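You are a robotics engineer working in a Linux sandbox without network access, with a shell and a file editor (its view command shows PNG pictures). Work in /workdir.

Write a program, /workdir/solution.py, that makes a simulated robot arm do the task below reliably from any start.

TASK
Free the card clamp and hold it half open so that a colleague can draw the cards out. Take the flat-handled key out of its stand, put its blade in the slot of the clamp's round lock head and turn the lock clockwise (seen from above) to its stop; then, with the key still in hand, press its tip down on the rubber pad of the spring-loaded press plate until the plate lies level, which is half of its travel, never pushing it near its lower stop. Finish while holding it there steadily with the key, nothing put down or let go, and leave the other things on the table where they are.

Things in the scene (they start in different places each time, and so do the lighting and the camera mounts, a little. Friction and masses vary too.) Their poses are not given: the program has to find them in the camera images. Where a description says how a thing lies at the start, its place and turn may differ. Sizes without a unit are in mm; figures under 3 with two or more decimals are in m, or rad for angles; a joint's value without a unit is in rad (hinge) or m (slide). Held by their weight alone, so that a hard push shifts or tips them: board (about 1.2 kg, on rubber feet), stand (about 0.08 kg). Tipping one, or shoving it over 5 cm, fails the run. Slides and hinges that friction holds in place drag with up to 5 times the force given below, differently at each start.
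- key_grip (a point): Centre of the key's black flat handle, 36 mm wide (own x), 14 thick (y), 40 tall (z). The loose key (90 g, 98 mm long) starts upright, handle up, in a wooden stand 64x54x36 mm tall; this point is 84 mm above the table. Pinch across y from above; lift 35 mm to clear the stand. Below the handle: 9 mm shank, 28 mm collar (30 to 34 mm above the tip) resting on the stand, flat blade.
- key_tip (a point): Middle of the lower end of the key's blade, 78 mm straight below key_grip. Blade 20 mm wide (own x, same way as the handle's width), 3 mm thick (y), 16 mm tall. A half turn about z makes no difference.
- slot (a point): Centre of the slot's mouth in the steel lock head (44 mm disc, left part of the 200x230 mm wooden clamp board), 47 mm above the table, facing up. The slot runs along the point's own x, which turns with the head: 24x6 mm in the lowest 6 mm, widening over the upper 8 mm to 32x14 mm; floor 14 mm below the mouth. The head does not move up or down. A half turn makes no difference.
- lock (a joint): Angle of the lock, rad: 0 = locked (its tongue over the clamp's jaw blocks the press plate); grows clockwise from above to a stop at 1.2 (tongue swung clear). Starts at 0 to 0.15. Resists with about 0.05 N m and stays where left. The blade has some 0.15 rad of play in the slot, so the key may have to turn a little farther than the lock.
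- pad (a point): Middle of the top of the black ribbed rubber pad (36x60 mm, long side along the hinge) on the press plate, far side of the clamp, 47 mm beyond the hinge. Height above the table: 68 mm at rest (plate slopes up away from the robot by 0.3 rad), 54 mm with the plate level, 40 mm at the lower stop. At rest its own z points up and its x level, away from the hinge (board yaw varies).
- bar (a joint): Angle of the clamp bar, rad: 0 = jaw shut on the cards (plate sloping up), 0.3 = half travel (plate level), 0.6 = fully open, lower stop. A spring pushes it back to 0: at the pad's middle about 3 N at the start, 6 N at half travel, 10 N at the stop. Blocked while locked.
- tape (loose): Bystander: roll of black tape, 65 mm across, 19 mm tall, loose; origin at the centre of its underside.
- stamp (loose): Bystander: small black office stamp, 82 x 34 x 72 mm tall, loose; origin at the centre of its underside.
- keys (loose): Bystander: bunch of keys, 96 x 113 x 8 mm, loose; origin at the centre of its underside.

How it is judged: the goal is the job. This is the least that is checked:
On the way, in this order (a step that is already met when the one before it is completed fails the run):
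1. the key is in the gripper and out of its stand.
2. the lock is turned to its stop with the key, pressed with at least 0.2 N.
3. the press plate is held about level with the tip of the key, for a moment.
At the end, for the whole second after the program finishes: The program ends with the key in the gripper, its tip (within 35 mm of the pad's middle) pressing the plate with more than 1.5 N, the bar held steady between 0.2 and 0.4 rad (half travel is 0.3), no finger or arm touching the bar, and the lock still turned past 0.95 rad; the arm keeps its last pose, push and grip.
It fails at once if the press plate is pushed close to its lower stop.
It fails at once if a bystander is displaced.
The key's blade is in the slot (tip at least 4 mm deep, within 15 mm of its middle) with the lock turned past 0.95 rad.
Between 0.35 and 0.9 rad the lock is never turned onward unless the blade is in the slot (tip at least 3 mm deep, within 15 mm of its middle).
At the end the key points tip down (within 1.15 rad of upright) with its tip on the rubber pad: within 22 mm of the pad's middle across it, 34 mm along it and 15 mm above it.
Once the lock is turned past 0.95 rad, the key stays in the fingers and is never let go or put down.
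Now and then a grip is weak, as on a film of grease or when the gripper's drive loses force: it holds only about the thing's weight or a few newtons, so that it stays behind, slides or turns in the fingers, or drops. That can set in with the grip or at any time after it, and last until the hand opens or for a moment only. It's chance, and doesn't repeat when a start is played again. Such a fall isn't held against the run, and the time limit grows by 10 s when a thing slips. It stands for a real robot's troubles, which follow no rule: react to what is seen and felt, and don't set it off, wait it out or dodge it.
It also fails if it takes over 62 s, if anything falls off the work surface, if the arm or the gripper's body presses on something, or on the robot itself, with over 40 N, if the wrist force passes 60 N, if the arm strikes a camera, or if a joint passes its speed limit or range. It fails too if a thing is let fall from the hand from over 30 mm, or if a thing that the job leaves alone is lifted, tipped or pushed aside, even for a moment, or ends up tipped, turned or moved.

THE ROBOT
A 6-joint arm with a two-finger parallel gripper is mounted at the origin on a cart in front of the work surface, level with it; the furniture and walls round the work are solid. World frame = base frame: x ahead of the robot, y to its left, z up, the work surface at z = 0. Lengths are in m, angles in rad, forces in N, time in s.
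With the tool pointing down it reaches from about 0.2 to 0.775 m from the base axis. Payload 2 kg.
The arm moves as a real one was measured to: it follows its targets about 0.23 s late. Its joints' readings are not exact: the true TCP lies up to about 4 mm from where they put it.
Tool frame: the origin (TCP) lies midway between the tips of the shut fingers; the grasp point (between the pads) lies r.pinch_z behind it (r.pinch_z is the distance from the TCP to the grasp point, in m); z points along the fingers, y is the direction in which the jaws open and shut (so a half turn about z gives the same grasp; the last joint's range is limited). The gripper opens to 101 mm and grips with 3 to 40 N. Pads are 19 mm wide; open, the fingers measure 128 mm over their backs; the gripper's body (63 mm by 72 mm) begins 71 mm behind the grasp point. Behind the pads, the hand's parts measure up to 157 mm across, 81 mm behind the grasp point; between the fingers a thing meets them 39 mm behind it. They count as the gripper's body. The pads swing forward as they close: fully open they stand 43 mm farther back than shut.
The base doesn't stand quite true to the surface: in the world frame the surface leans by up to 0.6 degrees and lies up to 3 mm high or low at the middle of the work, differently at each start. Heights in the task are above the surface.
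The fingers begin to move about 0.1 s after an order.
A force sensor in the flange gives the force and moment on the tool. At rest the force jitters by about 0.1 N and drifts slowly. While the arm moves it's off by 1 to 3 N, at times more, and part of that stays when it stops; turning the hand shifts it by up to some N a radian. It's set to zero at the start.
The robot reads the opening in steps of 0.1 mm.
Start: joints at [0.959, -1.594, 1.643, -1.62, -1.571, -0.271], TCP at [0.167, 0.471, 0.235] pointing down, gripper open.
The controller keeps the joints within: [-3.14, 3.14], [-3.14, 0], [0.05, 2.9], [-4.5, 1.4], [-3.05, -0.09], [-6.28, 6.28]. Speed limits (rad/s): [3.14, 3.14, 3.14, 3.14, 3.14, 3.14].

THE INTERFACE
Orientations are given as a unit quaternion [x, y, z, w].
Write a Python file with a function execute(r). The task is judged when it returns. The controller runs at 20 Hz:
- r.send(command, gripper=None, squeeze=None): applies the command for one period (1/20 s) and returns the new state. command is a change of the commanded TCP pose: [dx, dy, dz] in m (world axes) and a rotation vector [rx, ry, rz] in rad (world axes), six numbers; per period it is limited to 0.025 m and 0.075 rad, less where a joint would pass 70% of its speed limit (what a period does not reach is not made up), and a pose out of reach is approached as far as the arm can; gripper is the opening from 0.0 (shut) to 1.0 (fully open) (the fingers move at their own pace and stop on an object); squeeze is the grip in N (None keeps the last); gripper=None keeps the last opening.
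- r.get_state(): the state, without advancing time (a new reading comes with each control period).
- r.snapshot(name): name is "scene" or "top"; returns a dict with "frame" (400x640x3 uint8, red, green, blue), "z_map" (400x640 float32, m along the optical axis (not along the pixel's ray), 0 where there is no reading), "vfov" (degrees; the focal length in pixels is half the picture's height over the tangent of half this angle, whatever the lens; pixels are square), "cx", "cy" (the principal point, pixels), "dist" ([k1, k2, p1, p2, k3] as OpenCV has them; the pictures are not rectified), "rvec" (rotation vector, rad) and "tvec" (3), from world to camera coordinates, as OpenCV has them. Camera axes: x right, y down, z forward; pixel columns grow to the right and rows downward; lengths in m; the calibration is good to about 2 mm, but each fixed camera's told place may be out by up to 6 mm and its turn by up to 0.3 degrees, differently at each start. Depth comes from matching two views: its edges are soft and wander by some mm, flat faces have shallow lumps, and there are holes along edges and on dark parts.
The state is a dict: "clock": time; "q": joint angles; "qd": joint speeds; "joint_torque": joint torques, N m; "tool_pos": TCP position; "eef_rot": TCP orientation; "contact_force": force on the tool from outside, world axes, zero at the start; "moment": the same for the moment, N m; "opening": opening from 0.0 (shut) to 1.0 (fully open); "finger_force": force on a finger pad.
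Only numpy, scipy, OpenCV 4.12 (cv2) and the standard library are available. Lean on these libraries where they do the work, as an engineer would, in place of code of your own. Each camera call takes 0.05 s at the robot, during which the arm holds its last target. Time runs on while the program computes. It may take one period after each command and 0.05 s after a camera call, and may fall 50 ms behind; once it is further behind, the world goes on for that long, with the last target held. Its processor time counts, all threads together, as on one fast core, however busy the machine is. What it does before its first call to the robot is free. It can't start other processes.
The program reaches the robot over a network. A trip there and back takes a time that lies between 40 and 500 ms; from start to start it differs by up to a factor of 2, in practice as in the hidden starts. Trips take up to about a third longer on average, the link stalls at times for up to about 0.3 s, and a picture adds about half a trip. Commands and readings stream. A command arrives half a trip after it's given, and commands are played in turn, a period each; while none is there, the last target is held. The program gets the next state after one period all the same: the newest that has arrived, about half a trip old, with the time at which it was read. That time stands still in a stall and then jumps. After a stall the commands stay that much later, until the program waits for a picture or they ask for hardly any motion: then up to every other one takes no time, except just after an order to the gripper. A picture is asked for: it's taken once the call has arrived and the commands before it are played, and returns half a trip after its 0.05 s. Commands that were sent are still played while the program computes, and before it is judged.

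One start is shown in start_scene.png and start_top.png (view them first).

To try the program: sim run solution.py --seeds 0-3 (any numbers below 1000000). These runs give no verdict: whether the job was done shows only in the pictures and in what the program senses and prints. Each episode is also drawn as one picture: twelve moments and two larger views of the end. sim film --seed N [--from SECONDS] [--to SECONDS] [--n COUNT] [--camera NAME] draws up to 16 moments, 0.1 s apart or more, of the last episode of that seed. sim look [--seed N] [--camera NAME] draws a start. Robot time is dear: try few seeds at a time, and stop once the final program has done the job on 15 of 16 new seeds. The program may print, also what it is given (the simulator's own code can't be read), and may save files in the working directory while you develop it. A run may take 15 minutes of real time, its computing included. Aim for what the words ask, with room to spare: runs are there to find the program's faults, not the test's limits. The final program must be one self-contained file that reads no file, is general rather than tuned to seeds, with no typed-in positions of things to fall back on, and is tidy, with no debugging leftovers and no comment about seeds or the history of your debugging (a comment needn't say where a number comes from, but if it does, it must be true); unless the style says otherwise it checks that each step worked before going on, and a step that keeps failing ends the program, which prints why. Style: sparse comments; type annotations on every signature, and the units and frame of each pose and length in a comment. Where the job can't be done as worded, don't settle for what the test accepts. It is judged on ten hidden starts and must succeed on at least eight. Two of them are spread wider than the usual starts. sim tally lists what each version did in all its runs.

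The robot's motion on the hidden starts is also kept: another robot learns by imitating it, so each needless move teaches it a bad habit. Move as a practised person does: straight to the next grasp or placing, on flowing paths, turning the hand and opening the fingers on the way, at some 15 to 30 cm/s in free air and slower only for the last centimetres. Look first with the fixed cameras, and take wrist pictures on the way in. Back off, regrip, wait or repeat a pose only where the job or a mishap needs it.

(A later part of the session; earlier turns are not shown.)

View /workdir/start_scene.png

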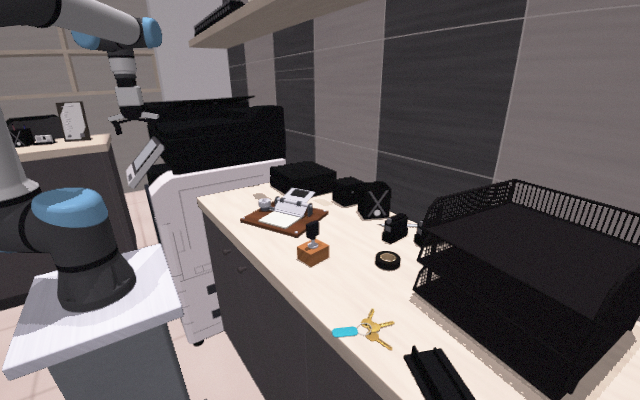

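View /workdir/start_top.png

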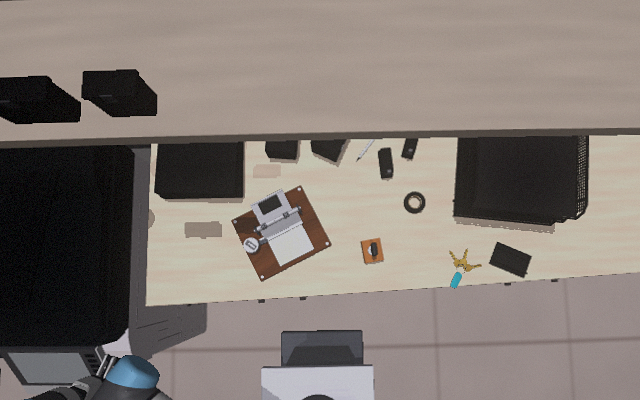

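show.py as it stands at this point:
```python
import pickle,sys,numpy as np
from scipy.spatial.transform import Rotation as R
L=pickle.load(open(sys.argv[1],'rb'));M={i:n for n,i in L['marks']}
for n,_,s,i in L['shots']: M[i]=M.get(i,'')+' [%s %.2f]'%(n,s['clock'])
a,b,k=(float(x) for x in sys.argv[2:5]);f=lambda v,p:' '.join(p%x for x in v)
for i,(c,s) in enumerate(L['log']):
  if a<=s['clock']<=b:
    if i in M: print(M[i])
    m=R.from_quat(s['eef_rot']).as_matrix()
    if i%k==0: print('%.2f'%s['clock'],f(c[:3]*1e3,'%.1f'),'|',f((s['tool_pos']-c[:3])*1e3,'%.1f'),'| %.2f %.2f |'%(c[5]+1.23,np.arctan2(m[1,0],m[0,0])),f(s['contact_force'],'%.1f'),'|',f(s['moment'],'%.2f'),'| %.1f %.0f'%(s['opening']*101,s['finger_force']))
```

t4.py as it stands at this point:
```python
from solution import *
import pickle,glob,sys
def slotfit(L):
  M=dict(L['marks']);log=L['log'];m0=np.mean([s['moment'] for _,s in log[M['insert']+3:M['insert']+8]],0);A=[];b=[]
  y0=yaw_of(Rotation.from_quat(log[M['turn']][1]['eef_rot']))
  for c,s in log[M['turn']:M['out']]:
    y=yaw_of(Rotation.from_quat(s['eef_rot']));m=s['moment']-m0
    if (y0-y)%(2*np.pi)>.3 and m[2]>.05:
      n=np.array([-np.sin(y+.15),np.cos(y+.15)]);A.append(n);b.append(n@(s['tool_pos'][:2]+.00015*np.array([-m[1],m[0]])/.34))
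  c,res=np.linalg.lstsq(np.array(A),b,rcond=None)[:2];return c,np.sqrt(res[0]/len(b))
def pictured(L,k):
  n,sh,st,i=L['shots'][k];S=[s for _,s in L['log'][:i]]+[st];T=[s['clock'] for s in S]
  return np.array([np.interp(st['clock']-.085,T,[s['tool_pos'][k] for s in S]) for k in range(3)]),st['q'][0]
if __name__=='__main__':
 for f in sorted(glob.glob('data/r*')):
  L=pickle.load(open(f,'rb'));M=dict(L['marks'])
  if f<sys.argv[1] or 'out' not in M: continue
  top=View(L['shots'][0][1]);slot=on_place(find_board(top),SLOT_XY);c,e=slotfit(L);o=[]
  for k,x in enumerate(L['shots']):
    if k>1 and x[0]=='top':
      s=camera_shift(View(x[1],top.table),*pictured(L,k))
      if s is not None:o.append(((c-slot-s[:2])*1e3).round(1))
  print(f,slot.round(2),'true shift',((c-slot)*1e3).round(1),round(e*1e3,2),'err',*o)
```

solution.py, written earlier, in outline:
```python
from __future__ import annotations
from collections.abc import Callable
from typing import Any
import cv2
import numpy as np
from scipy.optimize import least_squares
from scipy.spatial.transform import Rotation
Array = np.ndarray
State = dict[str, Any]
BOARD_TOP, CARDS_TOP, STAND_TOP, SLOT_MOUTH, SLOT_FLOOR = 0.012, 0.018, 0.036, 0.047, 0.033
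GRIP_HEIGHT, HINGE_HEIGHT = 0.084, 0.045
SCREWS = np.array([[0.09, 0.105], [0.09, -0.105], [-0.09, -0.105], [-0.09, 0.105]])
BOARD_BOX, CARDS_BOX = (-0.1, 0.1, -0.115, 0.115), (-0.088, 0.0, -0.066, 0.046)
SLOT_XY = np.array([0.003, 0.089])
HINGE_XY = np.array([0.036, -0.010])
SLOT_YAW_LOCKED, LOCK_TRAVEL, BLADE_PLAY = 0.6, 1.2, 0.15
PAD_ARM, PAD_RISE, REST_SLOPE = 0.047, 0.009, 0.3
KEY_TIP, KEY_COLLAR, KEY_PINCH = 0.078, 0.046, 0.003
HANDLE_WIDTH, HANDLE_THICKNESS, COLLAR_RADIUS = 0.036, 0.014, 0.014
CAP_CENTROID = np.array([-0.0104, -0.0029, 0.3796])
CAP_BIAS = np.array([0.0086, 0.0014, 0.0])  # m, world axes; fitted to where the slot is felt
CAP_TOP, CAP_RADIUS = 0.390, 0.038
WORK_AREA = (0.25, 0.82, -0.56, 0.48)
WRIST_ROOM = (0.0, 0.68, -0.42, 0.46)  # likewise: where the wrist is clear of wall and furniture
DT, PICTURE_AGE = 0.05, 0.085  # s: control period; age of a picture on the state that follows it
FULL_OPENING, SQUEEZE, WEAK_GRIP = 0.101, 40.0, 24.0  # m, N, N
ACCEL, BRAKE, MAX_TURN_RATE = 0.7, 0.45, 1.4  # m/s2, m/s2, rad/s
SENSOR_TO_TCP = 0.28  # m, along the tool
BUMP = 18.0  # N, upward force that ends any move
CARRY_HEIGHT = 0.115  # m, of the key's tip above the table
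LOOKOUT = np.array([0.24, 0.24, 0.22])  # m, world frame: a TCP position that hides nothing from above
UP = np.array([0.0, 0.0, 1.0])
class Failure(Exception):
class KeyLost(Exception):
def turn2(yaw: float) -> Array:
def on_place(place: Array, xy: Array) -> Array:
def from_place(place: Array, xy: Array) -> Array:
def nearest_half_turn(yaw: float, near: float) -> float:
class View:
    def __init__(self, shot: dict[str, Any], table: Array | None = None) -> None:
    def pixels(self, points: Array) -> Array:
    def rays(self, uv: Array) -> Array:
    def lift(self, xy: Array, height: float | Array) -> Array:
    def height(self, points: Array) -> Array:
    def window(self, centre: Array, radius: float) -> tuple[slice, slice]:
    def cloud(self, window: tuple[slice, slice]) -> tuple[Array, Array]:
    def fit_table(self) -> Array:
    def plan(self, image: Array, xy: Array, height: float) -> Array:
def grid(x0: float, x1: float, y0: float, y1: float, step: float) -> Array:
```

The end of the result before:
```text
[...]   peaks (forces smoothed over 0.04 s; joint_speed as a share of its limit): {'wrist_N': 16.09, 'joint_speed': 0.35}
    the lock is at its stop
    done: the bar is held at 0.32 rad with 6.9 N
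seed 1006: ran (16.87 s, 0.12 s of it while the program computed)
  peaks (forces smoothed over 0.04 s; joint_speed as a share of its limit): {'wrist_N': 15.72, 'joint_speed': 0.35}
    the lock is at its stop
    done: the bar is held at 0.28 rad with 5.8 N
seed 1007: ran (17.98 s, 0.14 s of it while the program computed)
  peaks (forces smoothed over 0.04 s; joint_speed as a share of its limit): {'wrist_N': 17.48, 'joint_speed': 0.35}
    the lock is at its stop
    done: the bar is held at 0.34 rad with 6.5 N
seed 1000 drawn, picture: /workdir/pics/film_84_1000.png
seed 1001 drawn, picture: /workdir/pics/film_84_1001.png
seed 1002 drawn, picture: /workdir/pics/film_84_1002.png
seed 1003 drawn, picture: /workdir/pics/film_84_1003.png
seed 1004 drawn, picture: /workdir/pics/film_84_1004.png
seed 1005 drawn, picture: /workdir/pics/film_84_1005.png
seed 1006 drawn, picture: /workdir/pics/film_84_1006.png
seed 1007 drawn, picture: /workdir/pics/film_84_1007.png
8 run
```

```bash
cd /workdir; sim run solution.py --seeds 1008-1015 | grep -vE "printed|drawn"; sim tally | tail -12; sim film --seed 1002 --from 3.5 --to 16 --n 16
```

View /workdir/pics/film_84_1002.png

```text
seed 1008: ran (16.4 s, 0.17 s of it while the program computed)
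  peaks (forces smoothed over 0.04 s; joint_speed as a share of its limit): {'wrist_N': 13.49, 'joint_speed': 0.35}
    the lock is at its stop
    done: the bar is held at 0.27 rad with 6.0 N
seed 1009: ran (16.54 s, 0.14 s of it while the program computed)
  peaks (forces smoothed over 0.04 s; joint_speed as a share of its limit): {'wrist_N': 15.64, 'joint_speed': 0.36}
    the lock is at its stop
    done: the bar is held at 0.30 rad with 6.0 N
seed 1010: ran (16.17 s, 0.12 s of it while the program computed)
  peaks (forces smoothed over 0.04 s; joint_speed as a share of its limit): {'wrist_N': 14.94, 'joint_speed': 0.38}
    the lock is at its stop
    done: the bar is held at 0.31 rad with 6.7 N
seed 1011: ran (16.27 s, 0.11 s of it while the program computed)
  peaks (forces smoothed over 0.04 s; joint_speed as a share of its limit): {'wrist_N': 4.54, 'joint_speed': 0.37}
    the lock is at its stop
    done: the bar is held at 0.26 rad with 5.9 N
seed 1012: ran (1.77 s, 0.09 s of it while the program computed)
  peaks (forces smoothed over 0.04 s; joint_speed as a share of its limit): {'wrist_N': 0.03, 'joint_speed': 0.0}
    stopped: the key was not found in its stand
seed 1013: ran (17.94 s, 0.15 s of it while the program computed)
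  peaks (forces smoothed over 0.04 s; joint_speed as a share of its limit): {'wrist_N': 15.98, 'joint_speed': 0.35}
    the grip is weak: gripping again at the stand
    the lock is at its stop
    done: the bar is held at 0.28 rad with 6.7 N
seed 1014: ran (16.42 s, 0.17 s of it while the program computed)
  peaks (forces smoothed over 0.04 s; joint_speed as a share of its limit): {'wrist_N': 15.09, 'joint_speed': 0.35}
    the lock is at its stop
    done: the bar is held at 0.28 rad with 6.0 N
seed 1015: ran (16.32 s, 0.11 s of it while the program computed)
  peaks (forces smoothed over 0.04 s; joint_speed as a share of its limit): {'wrist_N': 17.41, 'joint_speed': 0.35}
    the lock is at its stop
    done: the bar is held at 0.27 rad with 6.3 N
8 run
version 1, grab.py: 16 runs, on seeds 0-15; peak wrist force 0 N, highest fall 0 mm, largest shift of a thing to be left alone 0 mm
version 2, exp1.py: 2 runs, on seeds 1-2; peak wrist force 0 N, highest fall 0 mm, largest shift of a thing to be left alone 0 mm
version 3, exp2.py: 5 runs, on seeds 16-20; peak wrist force 1 N, highest fall 0 mm, largest shift of a thing to be left alone 0 mm
version 4, dev.py: 3 runs, on seeds 0-2; peak wrist force 12 N, highest fall 0 mm, largest shift of a thing to be left alone 0 mm
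version 5, dev.py: 6 runs, on seeds 0-5; peak wrist force 19 N, highest fall 2 mm, largest shift of a thing to be left alone 3 mm
version 6, dev.py: 12 runs, on seeds 6-17; peak wrist force 22 N, highest fall 0 mm, largest shift of a thing to be left alone 7 mm
version 7, inj.py: 6 runs, on seeds 20-25; peak wrist force 61 N, highest fall 75 mm, largest shift of a thing to be left alone 7 mm
version 8, inj.py: 6 runs, on seeds 20-25; peak wrist force 44 N, highest fall 76 mm, largest shift of a thing to be left alone 6 mm
version 9, inj.py: 6 runs, on seeds 22-27; peak wrist force 63 N, highest fall 75 mm, largest shift of a thing to be left alone 5 mm
version 10, inj.py: 6 runs, on seeds 30-35; peak wrist force 17 N, highest fall 1 mm, largest shift of a thing to be left alone 6 mm
version 11, inj.py: 8 runs, on seeds 22-29; peak wrist force 21 N, highest fall 20 mm, largest shift of a thing to be left alone 7 mm
version 12, solution.py as it stands: 16 runs, on seeds 1000-1015; peak wrist force 18 N, highest fall 0 mm, largest shift of a thing to be left alone 6 mm
picture: /workdir/pics/part_1_1002.png
```

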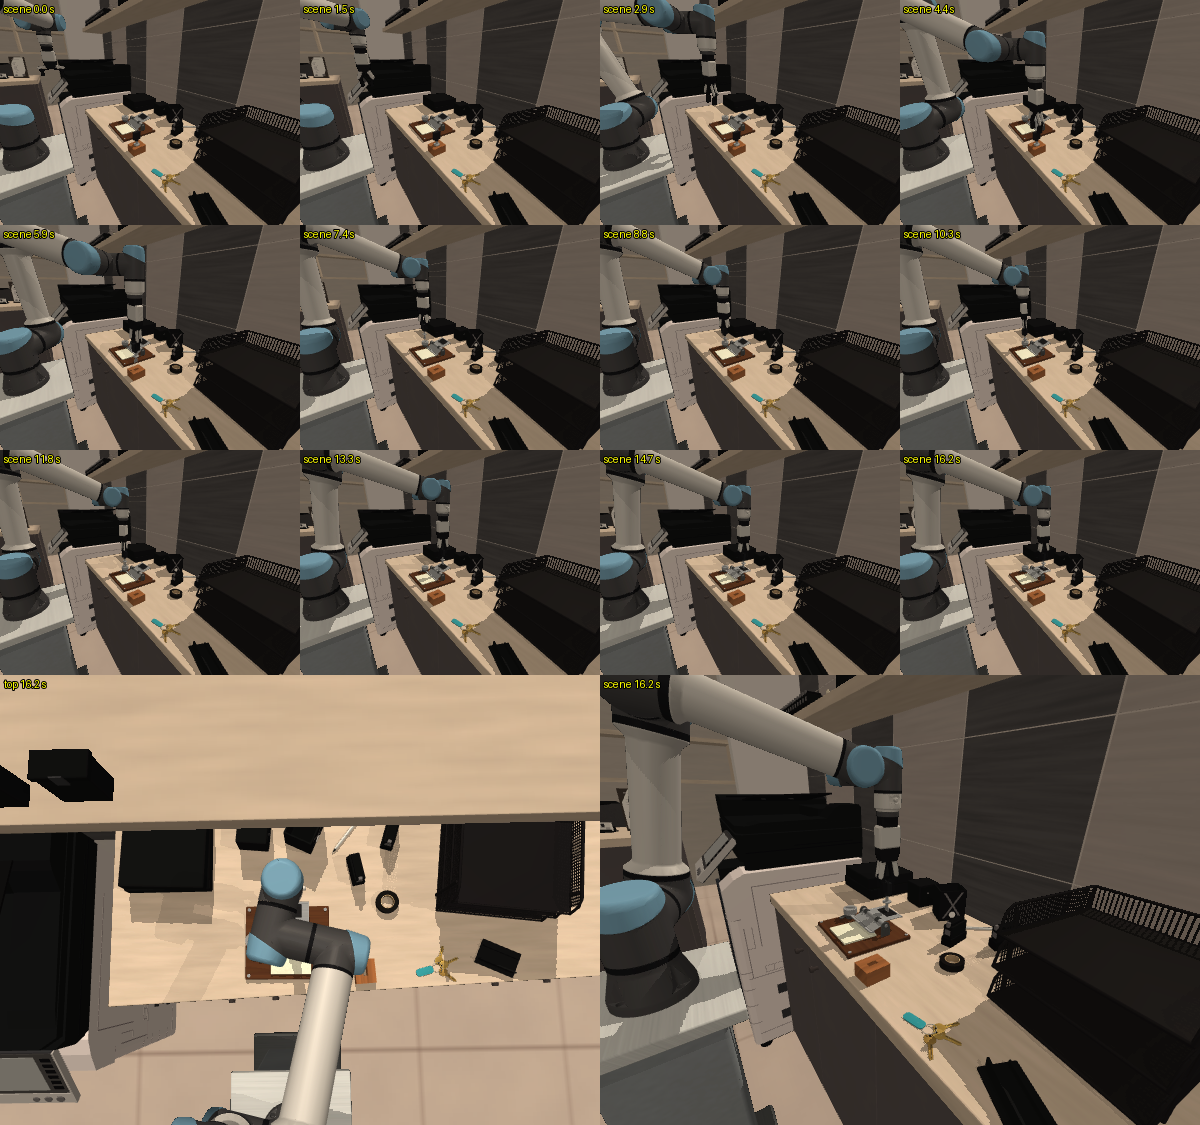

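```bash
cd /workdir; sim run dev.py --seeds 1011-1012 | grep -vE "printed|drawn"; cat > t10.py <<'E'
from solution import *
import pickle,glob
F=sorted(glob.glob('data/r*'));rows=[]
for f in F:
  L=pickle.load(open(f,'rb'));M=dict(L['marks']);a=View(L['shots'][0][1])
  if len(L['shots'])==2:
    w=wood_map(a,STAND_TOP);cv2.imwrite('pics/b.png',np.hstack([cv2.resize(L['shots'][0][1]['frame'][100:330,150:550,::-1],None,fx=2.6,fy=2.6)[:572],cv2.cvtColor(cv2.resize(np.uint8(w[::-1,::-1]*255),None,fx=3,fy=4)[:572],8)]));print('nokey',f);continue
  if not('data/r151'<f<'data/r15228' or f>'data/r1605'):continue
  x=[x for x in L['shots'] if x[0]=='top'][-1];b=View(x[1],a.table);k=find_key_in_stand(a);g=grid(-.06,.06,-.06,.06,.0006)[::-1,::-1]
  im=b.plan(b.rgb,on_place(k,g),.036);cv2.rectangle(im,(55,47),(145,153),(0,255,0));rows.append(im[:200,:200])
  S=[s for _,s in L['log'][M['lift']-6:M['lift']+12]];m0=S[0]['moment'];print(f,max(np.linalg.norm(s['moment']-m0) for s in S).round(2),min(s['contact_force'][2] for s in S).round(1))
rows+=[rows[0]*0]*(-len(rows)%7)
cv2.imwrite('pics/a.png',np.vstack([np.hstack(rows[i:i+7]) for i in range(0,len(rows),7)])[...,::-1].astype('u1'))
E
python3 t10.py
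```

View /workdir/pics/a.png

View /workdir/pics/b.png

```text
seed 1011: ran (16.34 s, 0.13 s of it while the program computed)
  peaks (forces smoothed over 0.04 s; joint_speed as a share of its limit): {'wrist_N': 13.56, 'joint_speed': 0.37}
    inject None
    shift [-0.0028  0.0023 -0.0022]
    shift [-0.0038  0.0021 -0.0033]
    seat True [ 0.9 -0.1  0.2] [-1.2  0.5  9.2 -0. ]
    turn True 0.116 0.2 [-1.21 -1.46  2.57  0.33] 0.0 [ 0.3 -2.7  1.4]
    the lock is at its stop
    felt 1.8
    bar 0.281 [-1.3  0.7  6.1 -0. ] 1.1 0.013 36
    done: the bar is held at 0.28 rad with 6.1 N
    ff [(5.2, 35)] [('down', 3.9), ('lift', 5.3), ('insert', 7.5), ('turn', 9.4), ('out', 11.6), ('press', 13.1)]
    /workdir/data/r16352561410.pkl
seed 1012: ran (1.74 s, 0.07 s of it while the program computed)
  peaks (forces smoothed over 0.04 s; joint_speed as a share of its limit): {'wrist_N': 0.03, 'joint_speed': 0.0}
    inject None
    stopped: the key was not found in its stand
    ff [] []
    /workdir/data/r16334690520.pkl
2 run
data/r15180650001.pkl 0.69 -2.0
data/r15180800464.pkl 0.92 -2.9
data/r15181638349.pkl 0.58 -2.9
data/r15183436725.pkl 0.99 -2.8
data/r15198349093.pkl 0.74 -2.8
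data/r15198487953.pkl 0.45 -2.9
data/r15198686029.pkl 1.38 -2.5
data/r15203970995.pkl 0.97 -1.7
data/r15215832345.pkl 1.01 -2.7
data/r15217151478.pkl 0.49 -2.8
data/r15217997046.pkl 0.93 -2.3
data/r15227545350.pkl 1.09 -3.9
nokey data/r16334690520.pkl
data/r16352561410.pkl 0.29 -2.8
```

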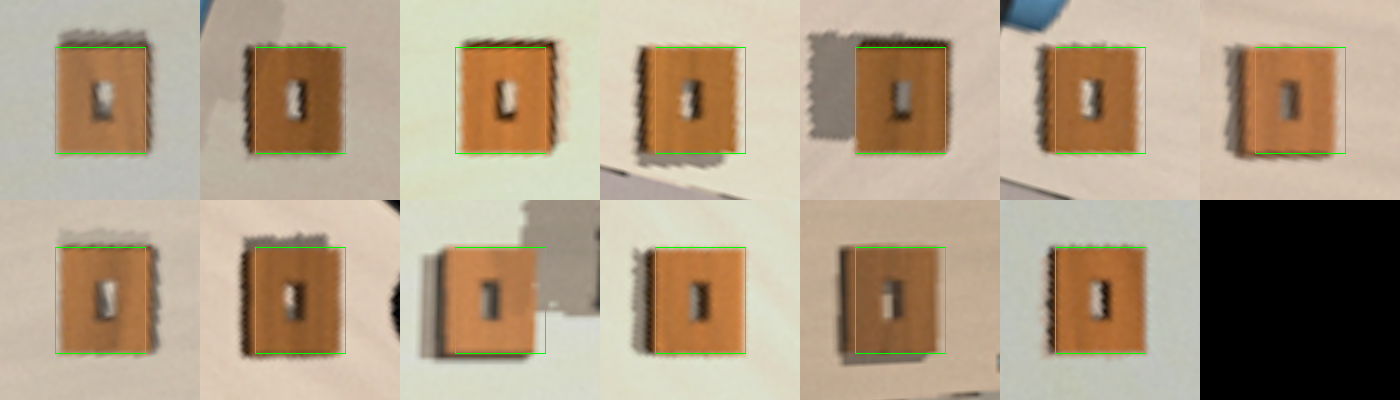

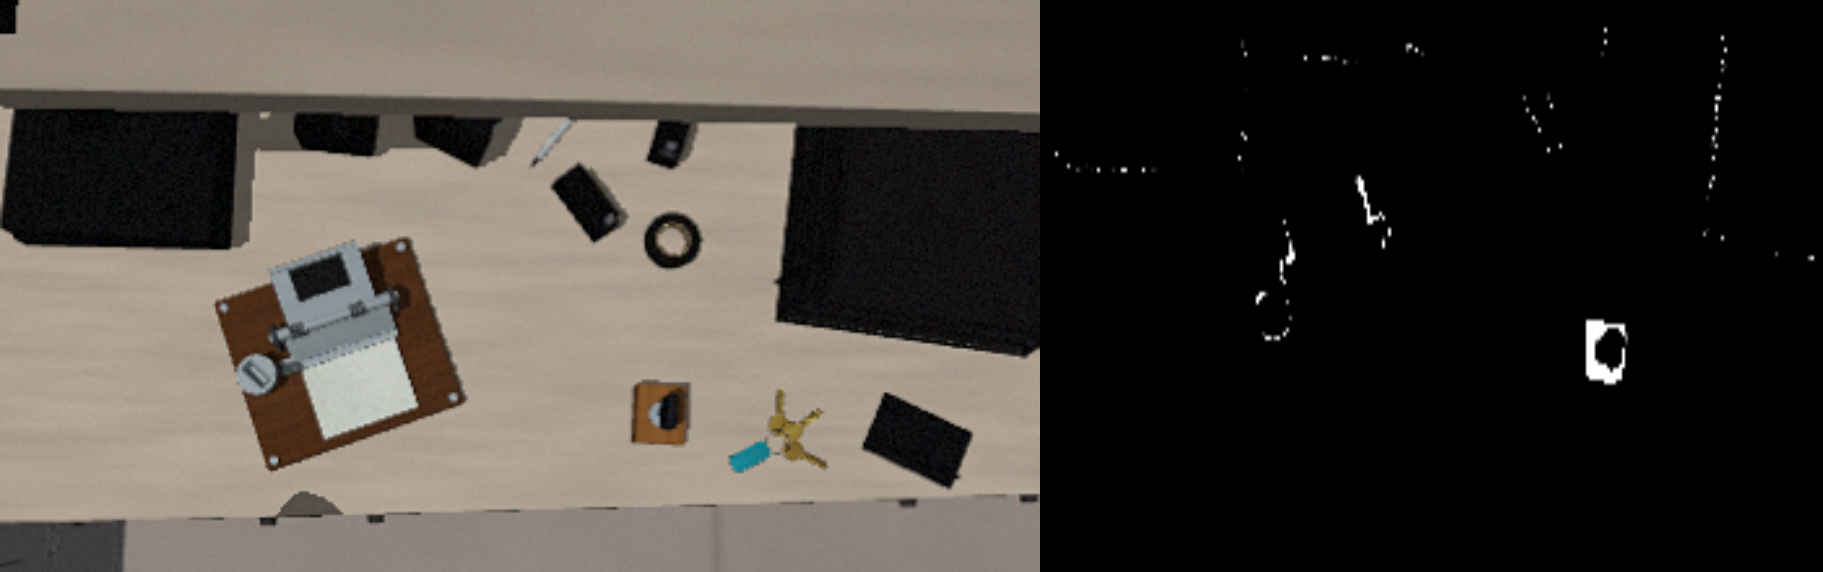

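```bash
cd /workdir; python3 show.py data/r15217151478.pkl 5.2 6.7 1; python3 show.py data/r16352561410.pkl 4.9 6.3 1; cat > t11.py <<'E'
from solution import *
import pickle,glob
L=pickle.load(open('data/r16334690520.pkl','rb'));a=View(L['shots'][0][1])
def pattern(xy):
    wood = in_box(xy, -0.032, 0.032, -0.027, 0.027)
    return (1.5 * wood - 0.5 * in_box(xy, -0.044, 0.044, -0.039, 0.039)) * (np.hypot(*xy.T).T > 0.016)
p,s=match(wood_map(a, STAND_TOP), pattern, 0.06, np.arange(0, np.pi, np.pi / 16));print(p,s)
w=a.window(a.lift(p[:2],.1),.025);print(np.where(a.depth[w]>0,(np.median(a.depth[a.window(a.lift(p[:2],0),.1)])-a.depth[w])*1e3,-1).astype(int))
for f in sorted(glob.glob('data/r*')):
  L=pickle.load(open(f,'rb'));M=dict(L['marks'])
  if 'out' not in M or 'lying' in M: continue
  a=View(L['shots'][0][1]);k=find_key_in_stand(a);x=[x for x in L['shots'] if x[0]=='top' and x[3]>=M['insert']][0];b=View(x[1],a.table)
  g=grid(-.045,.045,-.045,.045,.0005);o=[]
  for v in(a,b):
    im=v.plan(v.rgb,on_place(k,g),.036);r=im[...,0]-im[...,2];pr=(r[35:48].mean(0)+r[-48:-35].mean(0));d=np.gradient(cv2.GaussianBlur(pr[None],(0,0),3)[0]);o.append((d[:70].argmax()+110+d[110:].argmin())/4)
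  n=turn2(k[2])[:,1];grip=L['log'][M['lift']-1][1]['tool_pos'][:2]
  print(f[6:13],k.round(2),'moved',((o[1]-o[0])*n).round(1),'used',((grip-k[:2])*1e3).round(1))
E
python3 t11.py
```

```text
5.20 573.3 -339.6 65.8 | -0.0 -0.1 8.7 | -0.01 -0.01 | 1.3 -1.5 -0.0 | 0.05 0.01 -0.06 | 42.0 0
5.25 573.3 -339.6 65.8 | -0.0 -0.0 5.9 | -0.01 -0.01 | 1.1 -2.0 -0.0 | 0.04 0.00 -0.05 | 42.0 0
5.30 573.3 -339.6 65.8 | 0.0 -0.0 4.0 | -0.01 -0.01 | 1.4 -1.6 0.2 | 0.02 0.00 -0.05 | 41.6 0
5.35 573.3 -339.6 65.8 | -0.0 0.0 2.6 | -0.01 -0.01 | 1.8 -2.0 0.3 | 0.05 0.02 -0.04 | 35.8 0
5.40 573.3 -339.6 65.8 | -0.0 0.0 1.7 | -0.01 -0.01 | 1.1 -1.8 0.5 | 0.04 0.00 -0.05 | 29.5 0
5.45 573.3 -339.6 65.8 | -0.0 -0.1 1.2 | -0.01 -0.01 | 0.4 -3.3 1.2 | -0.42 0.07 -0.06 | 23.2 0
5.50 573.3 -339.6 65.8 | 0.0 -0.1 0.8 | -0.01 -0.01 | 0.7 -2.4 1.0 | -0.20 0.01 -0.05 | 16.9 0
5.55 573.3 -339.6 65.8 | 0.0 -0.1 0.6 | -0.01 -0.01 | 0.8 -1.0 4.7 | 0.26 0.10 -0.04 | 13.0 35
5.60 573.3 -339.6 65.8 | 0.1 -0.1 0.6 | -0.01 -0.01 | -0.2 -0.9 4.7 | 0.33 0.31 -0.03 | 13.0 35
lift
5.65 573.3 -339.6 67.6 | 0.1 -0.1 -1.2 | -0.01 -0.01 | -0.4 -0.9 5.5 | 0.34 0.34 -0.05 | 13.0 36
5.70 573.3 -339.6 71.1 | 0.1 -0.1 -4.7 | -0.01 -0.01 | -0.4 -0.7 5.7 | 0.37 0.35 -0.03 | 13.0 36
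5.75 573.3 -339.6 76.3 | 0.1 -0.1 -9.9 | -0.01 -0.01 | -0.4 -0.9 6.3 | 0.39 0.37 -0.03 | 13.0 36
5.80 573.3 -339.6 83.3 | 0.1 -0.1 -16.9 | -0.01 -0.01 | 0.3 -1.1 2.8 | 0.21 0.17 -0.03 | 13.0 35
5.85 573.3 -339.6 92.1 | -0.0 0.0 -25.3 | -0.01 -0.01 | 0.2 -1.9 -1.6 | 0.04 0.02 -0.05 | 13.0 35
5.90 573.3 -339.6 102.6 | -0.2 0.1 -34.7 | -0.01 -0.01 | 1.0 -1.4 -1.8 | 0.04 0.00 -0.06 | 13.0 35
5.95 573.3 -339.6 114.8 | -0.2 0.1 -44.4 | -0.01 -0.01 | 0.5 -1.8 -2.6 | 0.04 0.01 -0.07 | 13.0 35
6.00 573.3 -339.1 128.8 | -0.2 -0.3 -54.6 | -0.01 -0.01 | -0.2 -0.3 -2.4 | 0.02 0.02 -0.04 | 13.0 35
6.05 573.5 -336.4 143.0 | -0.4 -3.0 -63.6 | -0.01 -0.01 | 0.7 -0.7 -1.1 | 0.04 0.01 -0.06 | 13.0 35
6.10 574.0 -330.6 156.2 | -0.8 -9.0 -69.9 | -0.01 -0.01 | 0.3 -1.4 -2.8 | 0.03 0.03 -0.05 | 13.0 35
6.15 574.7 -320.9 167.0 | -1.4 -18.6 -72.2 | -0.01 -0.01 | 1.4 -1.6 -1.3 | 0.01 0.03 -0.05 | 13.0 35
6.20 575.7 -308.4 174.0 | -2.3 -31.0 -69.2 | -0.01 -0.01 | 0.5 -1.6 -0.6 | -0.03 0.02 -0.06 | 13.0 35
6.25 576.8 -294.4 177.7 | -3.1 -44.0 -61.6 | -0.01 -0.01 | 2.4 -2.4 -0.2 | -0.10 0.02 -0.05 | 13.0 35
6.30 578.0 -280.0 178.7 | -3.9 -56.1 -50.9 | -0.01 -0.01 | 0.5 -3.2 0.1 | -0.14 0.03 -0.05 | 13.0 35
6.35 579.1 -265.6 178.7 | -4.6 -66.2 -39.3 | -0.01 -0.01 | 0.9 -2.0 0.5 | -0.16 0.05 -0.07 | 13.0 35
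6.40 580.3 -251.1 178.7 | -5.0 -73.9 -28.9 | -0.01 -0.01 | 1.7 -4.7 -0.5 | -0.15 0.05 -0.06 | 13.0 35
6.45 581.4 -236.7 178.7 | -5.4 -79.4 -20.4 | -0.01 -0.01 | 1.2 -4.0 1.2 | -0.10 0.02 -0.07 | 13.0 35
6.50 582.6 -222.2 178.7 | -5.6 -83.2 -13.9 | -0.01 -0.01 | 1.4 -3.3 -1.2 | -0.08 0.02 -0.05 | 13.0 35
6.55 583.7 -207.8 178.7 | -5.8 -85.7 -9.3 | -0.01 -0.01 | -0.3 -1.6 -0.6 | -0.04 0.02 -0.07 | 13.0 35
6.60 584.9 -193.3 178.7 | -5.9 -87.4 -6.1 | -0.02 -0.01 | 0.8 -2.1 -0.0 | 0.01 0.01 -0.06 | 13.0 35
6.65 586.0 -178.8 178.7 | -5.9 -88.5 -4.0 | -0.02 -0.01 | 0.1 -2.7 -0.9 | 0.01 0.02 -0.06 | 13.0 35
6.70 587.1 -164.4 178.7 | -6.0 -89.2 -2.6 | -0.02 -0.01 | 1.8 -3.0 0.8 | 0.03 0.02 -0.06 | 13.0 35
4.92 540.0 -149.8 69.3 | -0.0 -0.0 1.0 | 0.95 0.95 | -0.1 -0.5 0.6 | -0.03 0.01 0.01 | 42.0 0
4.97 540.0 -149.8 69.3 | -0.0 -0.0 0.7 | 0.95 0.95 | 0.5 -0.2 0.0 | -0.02 0.00 0.01 | 41.6 0
5.02 540.0 -149.8 69.3 | 0.0 0.0 0.4 | 0.95 0.95 | 0.0 -0.6 -0.0 | -0.01 -0.01 0.01 | 35.8 0
5.07 540.0 -149.8 69.3 | -0.0 -0.0 0.3 | 0.95 0.95 | 0.1 -0.1 0.0 | -0.02 -0.01 0.01 | 29.5 0
5.12 540.0 -149.8 69.3 | -0.0 -0.0 0.2 | 0.95 0.95 | 0.2 -0.6 -0.2 | -0.02 0.00 -0.01 | 23.2 0
5.17 540.0 -149.8 69.3 | 0.0 -0.0 0.1 | 0.95 0.95 | 0.7 -0.6 0.4 | -0.10 -0.28 0.00 | 16.9 0
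5.22 540.0 -149.8 69.3 | 0.2 -0.1 0.3 | 0.95 0.95 | 0.2 0.1 1.3 | -0.01 -0.01 0.02 | 13.0 35
5.27 540.0 -149.8 69.3 | 0.2 -0.1 0.3 | 0.95 0.95 | -0.1 -0.1 3.3 | 0.08 0.04 0.00 | 13.0 35
lift
5.32 540.0 -149.8 71.1 | 0.2 -0.1 -1.5 | 0.95 0.95 | 0.1 0.2 3.5 | 0.09 0.07 0.01 | 13.0 35
5.37 540.0 -149.8 74.6 | 0.2 -0.1 -5.0 | 0.95 0.95 | -0.1 -0.2 3.1 | 0.08 0.06 0.02 | 13.0 35
5.42 540.0 -149.8 79.8 | 0.2 -0.1 -10.2 | 0.95 0.95 | 0.2 0.0 3.1 | 0.08 0.06 0.00 | 13.0 35
5.47 540.0 -149.8 86.8 | 0.1 -0.0 -17.2 | 0.95 0.95 | 0.1 -0.4 -0.4 | -0.04 -0.02 -0.00 | 13.0 35
5.52 540.0 -149.8 95.6 | -0.1 0.0 -25.5 | 0.95 0.95 | 0.1 -0.4 -1.6 | -0.03 -0.04 0.01 | 13.0 35
5.57 540.0 -149.8 106.1 | -0.2 0.1 -34.7 | 0.95 0.95 | 0.1 -0.7 -1.0 | -0.03 -0.06 0.01 | 13.0 35
5.62 540.0 -149.8 118.3 | -0.2 0.1 -44.4 | 0.95 0.95 | -0.4 -1.0 -1.3 | -0.04 -0.06 -0.00 | 13.0 35
5.67 540.0 -149.0 132.3 | -0.2 -0.7 -54.5 | 0.95 0.95 | -0.7 -1.0 -1.0 | -0.01 -0.04 0.00 | 13.0 35
5.72 540.1 -145.9 146.4 | -0.2 -3.8 -63.4 | 0.95 0.95 | -0.6 0.1 -1.3 | 0.01 -0.02 0.01 | 13.0 35
5.77 540.3 -139.4 159.3 | -0.3 -10.4 -69.4 | 0.95 0.95 | -0.8 -1.6 -2.8 | 0.00 -0.02 0.00 | 13.0 35
5.82 540.5 -129.2 169.5 | -0.4 -20.6 -71.2 | 0.94 0.95 | 0.8 1.0 -1.8 | -0.01 -0.01 0.01 | 13.0 35
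5.87 540.8 -116.3 176.0 | -0.5 -33.2 -67.6 | 0.93 0.95 | 1.7 0.6 -1.1 | -0.07 -0.01 0.00 | 13.0 35
5.92 541.1 -102.2 179.1 | -0.5 -46.2 -59.6 | 0.91 0.95 | 1.4 -2.1 -0.9 | -0.12 -0.03 0.01 | 13.0 35
5.97 541.4 -87.7 179.9 | -0.5 -57.9 -48.7 | 0.88 0.95 | -0.4 -1.0 1.7 | -0.18 -0.02 0.01 | 13.0 35
6.02 541.7 -73.2 179.9 | -0.5 -67.6 -37.4 | 0.85 0.95 | 1.9 -0.8 1.2 | -0.20 -0.02 0.02 | 13.0 35
6.07 542.1 -58.7 179.9 | -0.5 -75.0 -27.4 | 0.82 0.94 | 0.8 -1.3 -0.3 | -0.17 -0.01 0.01 | 13.0 35
6.12 542.4 -44.2 179.9 | -0.6 -80.2 -19.2 | 0.79 0.93 | 2.1 -1.1 -1.4 | -0.12 -0.00 0.02 | 13.0 35
6.17 542.7 -29.7 179.9 | -0.6 -83.8 -13.1 | 0.75 0.91 | 1.2 -0.5 -1.2 | -0.09 -0.01 0.01 | 13.0 35
6.22 543.0 -15.2 179.9 | -0.7 -86.2 -8.8 | 0.71 0.90 | -0.0 -0.8 -1.2 | -0.07 -0.02 0.01 | 13.0 35
6.27 543.4 -0.7 179.9 | -0.7 -87.8 -5.9 | 0.68 0.87 | -0.6 0.2 -1.9 | -0.05 -0.01 -0.00 | 13.0 35
[ 0.47  -0.272  0.   ] 0.6670060157775879
[[ 21  16  13   3   8  12   6   5   6   7   0   4  -3   5  -1 -10  -3  -6
   -7]
 [ 24  27  20  17  15  18  13  15  12  14  16  11  13   9   1   2   0  -1
   -4]
 [ 33  29  32  26  26  26  28  26  25  26  23  27  19  20  11   6   2   5
   -3]
 [ 36  31  36  38  33  37  30  43  38  36  32  30  32  27  20  21   9   4
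   -5]
 [ 34  37  35  35  38  46  48  -1  -1  -1  -1  -1  41  38  30  16  11   6
    0]
 [ 34  39  34  38  45  -1  -1  -1  -1  -1  -1  -1  -1  42  32  -1  12   9
   -1]
 [ 34  31  33  41  53  -1  -1  -1  -1  -1  -1  -1  -1  49  34  -1   9   0
    0]
 [ 34  35  40  43  53  70  -1  -1  -1  -1  -1  -1  64  -1  36  -1  12   0
   -4]
 [ 32  37  38  43  60  70  -1  -1  -1  -1  -1  87  73  -1  35  -1  11   6
   -5]
 [ 33  35  40  46  56  -1  -1  -1  -1  -1  90  -1  -1  -1  33  26   5   0
   -7]
 [ 41  39  38  47  60  -1  -1  -1  -1  -1  93  81  66  46  32  16  11  -1
   -5]
 [ 38  38  43  44  55  -1  -1  -1  -1  -1  -1  82  -1  47  30  10   4   0
   -1]
 [ 37  35  38  41  49  -1  -1  -1  -1  -1  -1  -1  -1  47  28  12   0   0
   -7]
 [ 31  38  38  43  49  -1  -1  -1  -1  -1  -1  79  -1  45  30  11   6  -1
   -4]
 [ 36  41  36  43  54  64  -1  -1  -1  -1  -1  -1  -1  42  22  12   0  -1
   -3]
 [ 40  33  40  42  42  -1  -1  -1  -1  -1  -1  78  -1  39  25   9   1  -4
   -3]
 [ 38  35  41  34  41  52  -1  -1  -1  -1  79  -1  52  34  18  11   3  -2
    0]
 [ 33  39  36  35  41  47  51  53  -1  -1  -1  53  44  30  17   4   0  -3
    0]
 [ 38  40  38  39  36  40  47  44  48  45  43  53  36  29  21   9  -3  -3
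   -1]]
1459063 [ 0.56 -0.2   0.19] moved [-0.   0.2] used [-4.6 -1.9]
1460020 [ 0.59 -0.26  2.85] moved [-0. -0.] used [ 2.8 -8. ]
1460117 [ 0.52 -0.2   0.17] moved [-0.1  0.5] used [-5.1 -3.2]
1499688 [ 0.51 -0.3   2.55] moved [-0.6 -0.8] used [-4.9  5. ]
1500618 [ 0.52 -0.2   0.17] moved [-0.3  1.7] used [-6.2 -0.8]
1501694 [ 0.56 -0.2   0.19] moved [-0.4  2. ] used [-5.9  0.6]
1502476 [ 0.59 -0.26  2.85] moved [0.8 2.6] used [ 1.1 -4.6]
1502747 [ 0.47 -0.12 -0.06] moved [0.  0.5] used [ 1.4 -1.7]
1503714 [ 0.45 -0.29  2.51] moved [-0. -0.] used [-2.1  0. ]
1518065 [ 0.53 -0.24  2.89] moved [0.3 1. ] used [1.  3.5]
1518080 [ 0.46 -0.17  0.33] moved [-0.9  2.6] used [1.4 1.8]
1518163 [ 0.52 -0.25  2.84] moved [1.  3.3] used [1.6 4.7]
1518343 [ 0.42 -0.27  0.27] moved [-1.6  5.5] used [-4.1 -0.3]
1519834 [ 0.45 -0.29  2.43] moved [-0. -0.] used [7.2 2. ]
1519848 [ 0.42 -0.19  0.31] moved [-1.7  5.2] used [ 2.2 -1.7]
1519868 [ 0.58 -0.26  0.19] moved [-1.2  6.6] used [1.8 2.2]
1520397 [ 0.47 -0.18  2.89] moved [0.9 3.4] used [-0.8 -0.1]
1521583 [ 0.62 -0.19  0.68] moved [-2.   2.5] used [ 3.5 -6. ]
1521715 [ 0.57 -0.34 -0.01] moved [0.  6.2] used [0.6 0.7]
1521799 [ 0.59 -0.2   0.86] moved [-1.1  1. ] used [5.8 4.1]
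1522754 [ 0.42 -0.3  -0.07] moved [0.3 4.7] used [6.1 0.2]
1580940 [ 0.51 -0.28 -0.03] moved [0.2 5.5] used [ 8.1 -1.8]
1588407 [ 0.56 -0.2   0.05] moved [-0.1  2.7] used [-3.6 -0.4]
1588744 [ 0.47 -0.25  2.9 ] moved [0.7 2.7] used [5.3 4.9]
1589066 [ 0.58 -0.2   0.  ] moved [-0.  2.] used [1.3 1.2]
1589203 [ 0.47 -0.26  0.12] moved [-0.7  5.5] used [ 0.5 -7.3]
1591263 [ 0.44 -0.3   2.72] moved [0.9 2.1] used [5.4 7.8]
1591595 [ 0.54 -0.3   0.08] moved [-0.5  6.2] used [1.8 3.2]
1598879 [ 0.54 -0.18  0.17] moved [-0.7  3.9] used [2.1 4.8]
1599499 [ 0.51 -0.22  0.24] moved [-0.6  2.4] used [3.6 3.7]
1599791 [ 0.48 -0.15  3.05] moved [0.6 6.7] used [ 5.5 -1.2]
1599958 [ 0.46 -0.25 -0.07] moved [0.1 1.7] used [3.8 2.9]
1601403 [ 0.51 -0.28 -0.03] moved [0.2 5.5] used [ 7.7 -1.6]
1602598 [ 0.42 -0.27  2.65] moved [1.1 2. ] used [-2.5  4. ]
1603340 [ 0.57 -0.17  0.97] moved [-4.3  2.9] used [ 0.9 -5. ]
1635256 [ 0.54 -0.15  0.95] moved [-0.4  0.3] used [-2.6  2.2]
```

```bash
cd /workdir; cat > t12.py <<'E'
from t4 import *
import solution as S
K=[];Q=[]
for f in sorted(glob.glob('data/r*')):
  L=pickle.load(open(f,'rb'));M=dict(L['marks'])
  if 'out' not in M or 'lying' in M: continue
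  a=View(L['shots'][0][1]);k=find_key_in_stand(a);i=[i for i,x in enumerate(L['shots']) if x[0]=='top' and x[3]>=M['insert']][0];b=View(L['shots'][i][1],a.table)
  g=grid(-.045,.045,-.045,.045,.0005);o=[]
  for v in(a,b):
    im=v.plan(v.rgb,on_place(k,g),.036);r=im[...,0]-im[...,2];pr=(r[35:48].mean(0)+r[-48:-35].mean(0));d=np.gradient(cv2.GaussianBlur(pr[None],(0,0),3)[0]);o.append((d[:70].argmax()+110+d[110:].argmin())/4)
  n=turn2(k[2])[:,1];grip=L['log'][M['lift']-1][1]['tool_pos'][:2];mv=(o[1]-o[0])/1e3
  if sum(n=='down' for n,_ in L['marks'])==1: K.append((View(L['shots'][2][1],a.table),*pictured(L,2),n,n@(grip-k[:2])-mv-.0007*np.clip(mv/.001,-1,1)))
  if f>'data/r149' and '15892031' not in f and '15915953' not in f:
    slot=on_place(find_board(a),SLOT_XY);Q.append((b,*pictured(L,i),slotfit(L)[0]-slot))
def res(x):
  S.CAP_CENTROID=x[:3];S.CAP_BIAS=np.r_[x[3:],0];sh=lambda v,p,q:camera_shift(v,p,q)[:2]
  return np.r_[[n@sh(v,p,q)-t for v,p,q,n,t in K],np.ravel([sh(v,p,q)-t for v,p,q,t in Q])]*1e3
Q=[q for q in Q if camera_shift(*q[:3]) is not None]
x0=np.r_[CAP_CENTROID,CAP_BIAS[:2]];r0=res(x0);J=np.stack([(res(x0+d)-r0) for d in np.eye(5)*.001],1)
def show(r):
  a=r[:len(K)];b=r[len(K):].reshape(-1,2);print(' key %.1f±%.1f max %.1f'%(a.mean(),a.std(),abs(a).max()),'slot',b.mean(0).round(1),b.std(0).round(1),abs(b).max(0).round(1))
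show(r0)
d=np.linalg.lstsq(J,-r0,rcond=None)[0];print(x0*1e3+d);show(r0+J@d)
d0=np.r_[0,0,0,-x0[3:]*1e3];d=d0+np.r_[np.linalg.lstsq(J[:,:3],-r0-J@d0,rcond=None)[0],0,0];print(x0*1e3+d);show(r0+J@d)
E
python3 t12.py
```

```text
 key 1.9±4.4 max 7.5 slot [-0.3 -0.5] [1.3 1.1] [2.5 2.3]
[ -2.63075532   0.61911329 378.07254241   1.4073486   -1.42304417]
 key 0.1±1.5 max 3.2 slot [-0.  -0.2] [1.4 1.3] [2.6 3.1]
[-7.11430357e-01 -2.57615853e-01  3.75651108e+02  0.00000000e+00
  0.00000000e+00]
 key 0.3±1.5 max 3.5 slot [ 0.1 -0.1] [1.3 1.4] [2.6 3.1]
```

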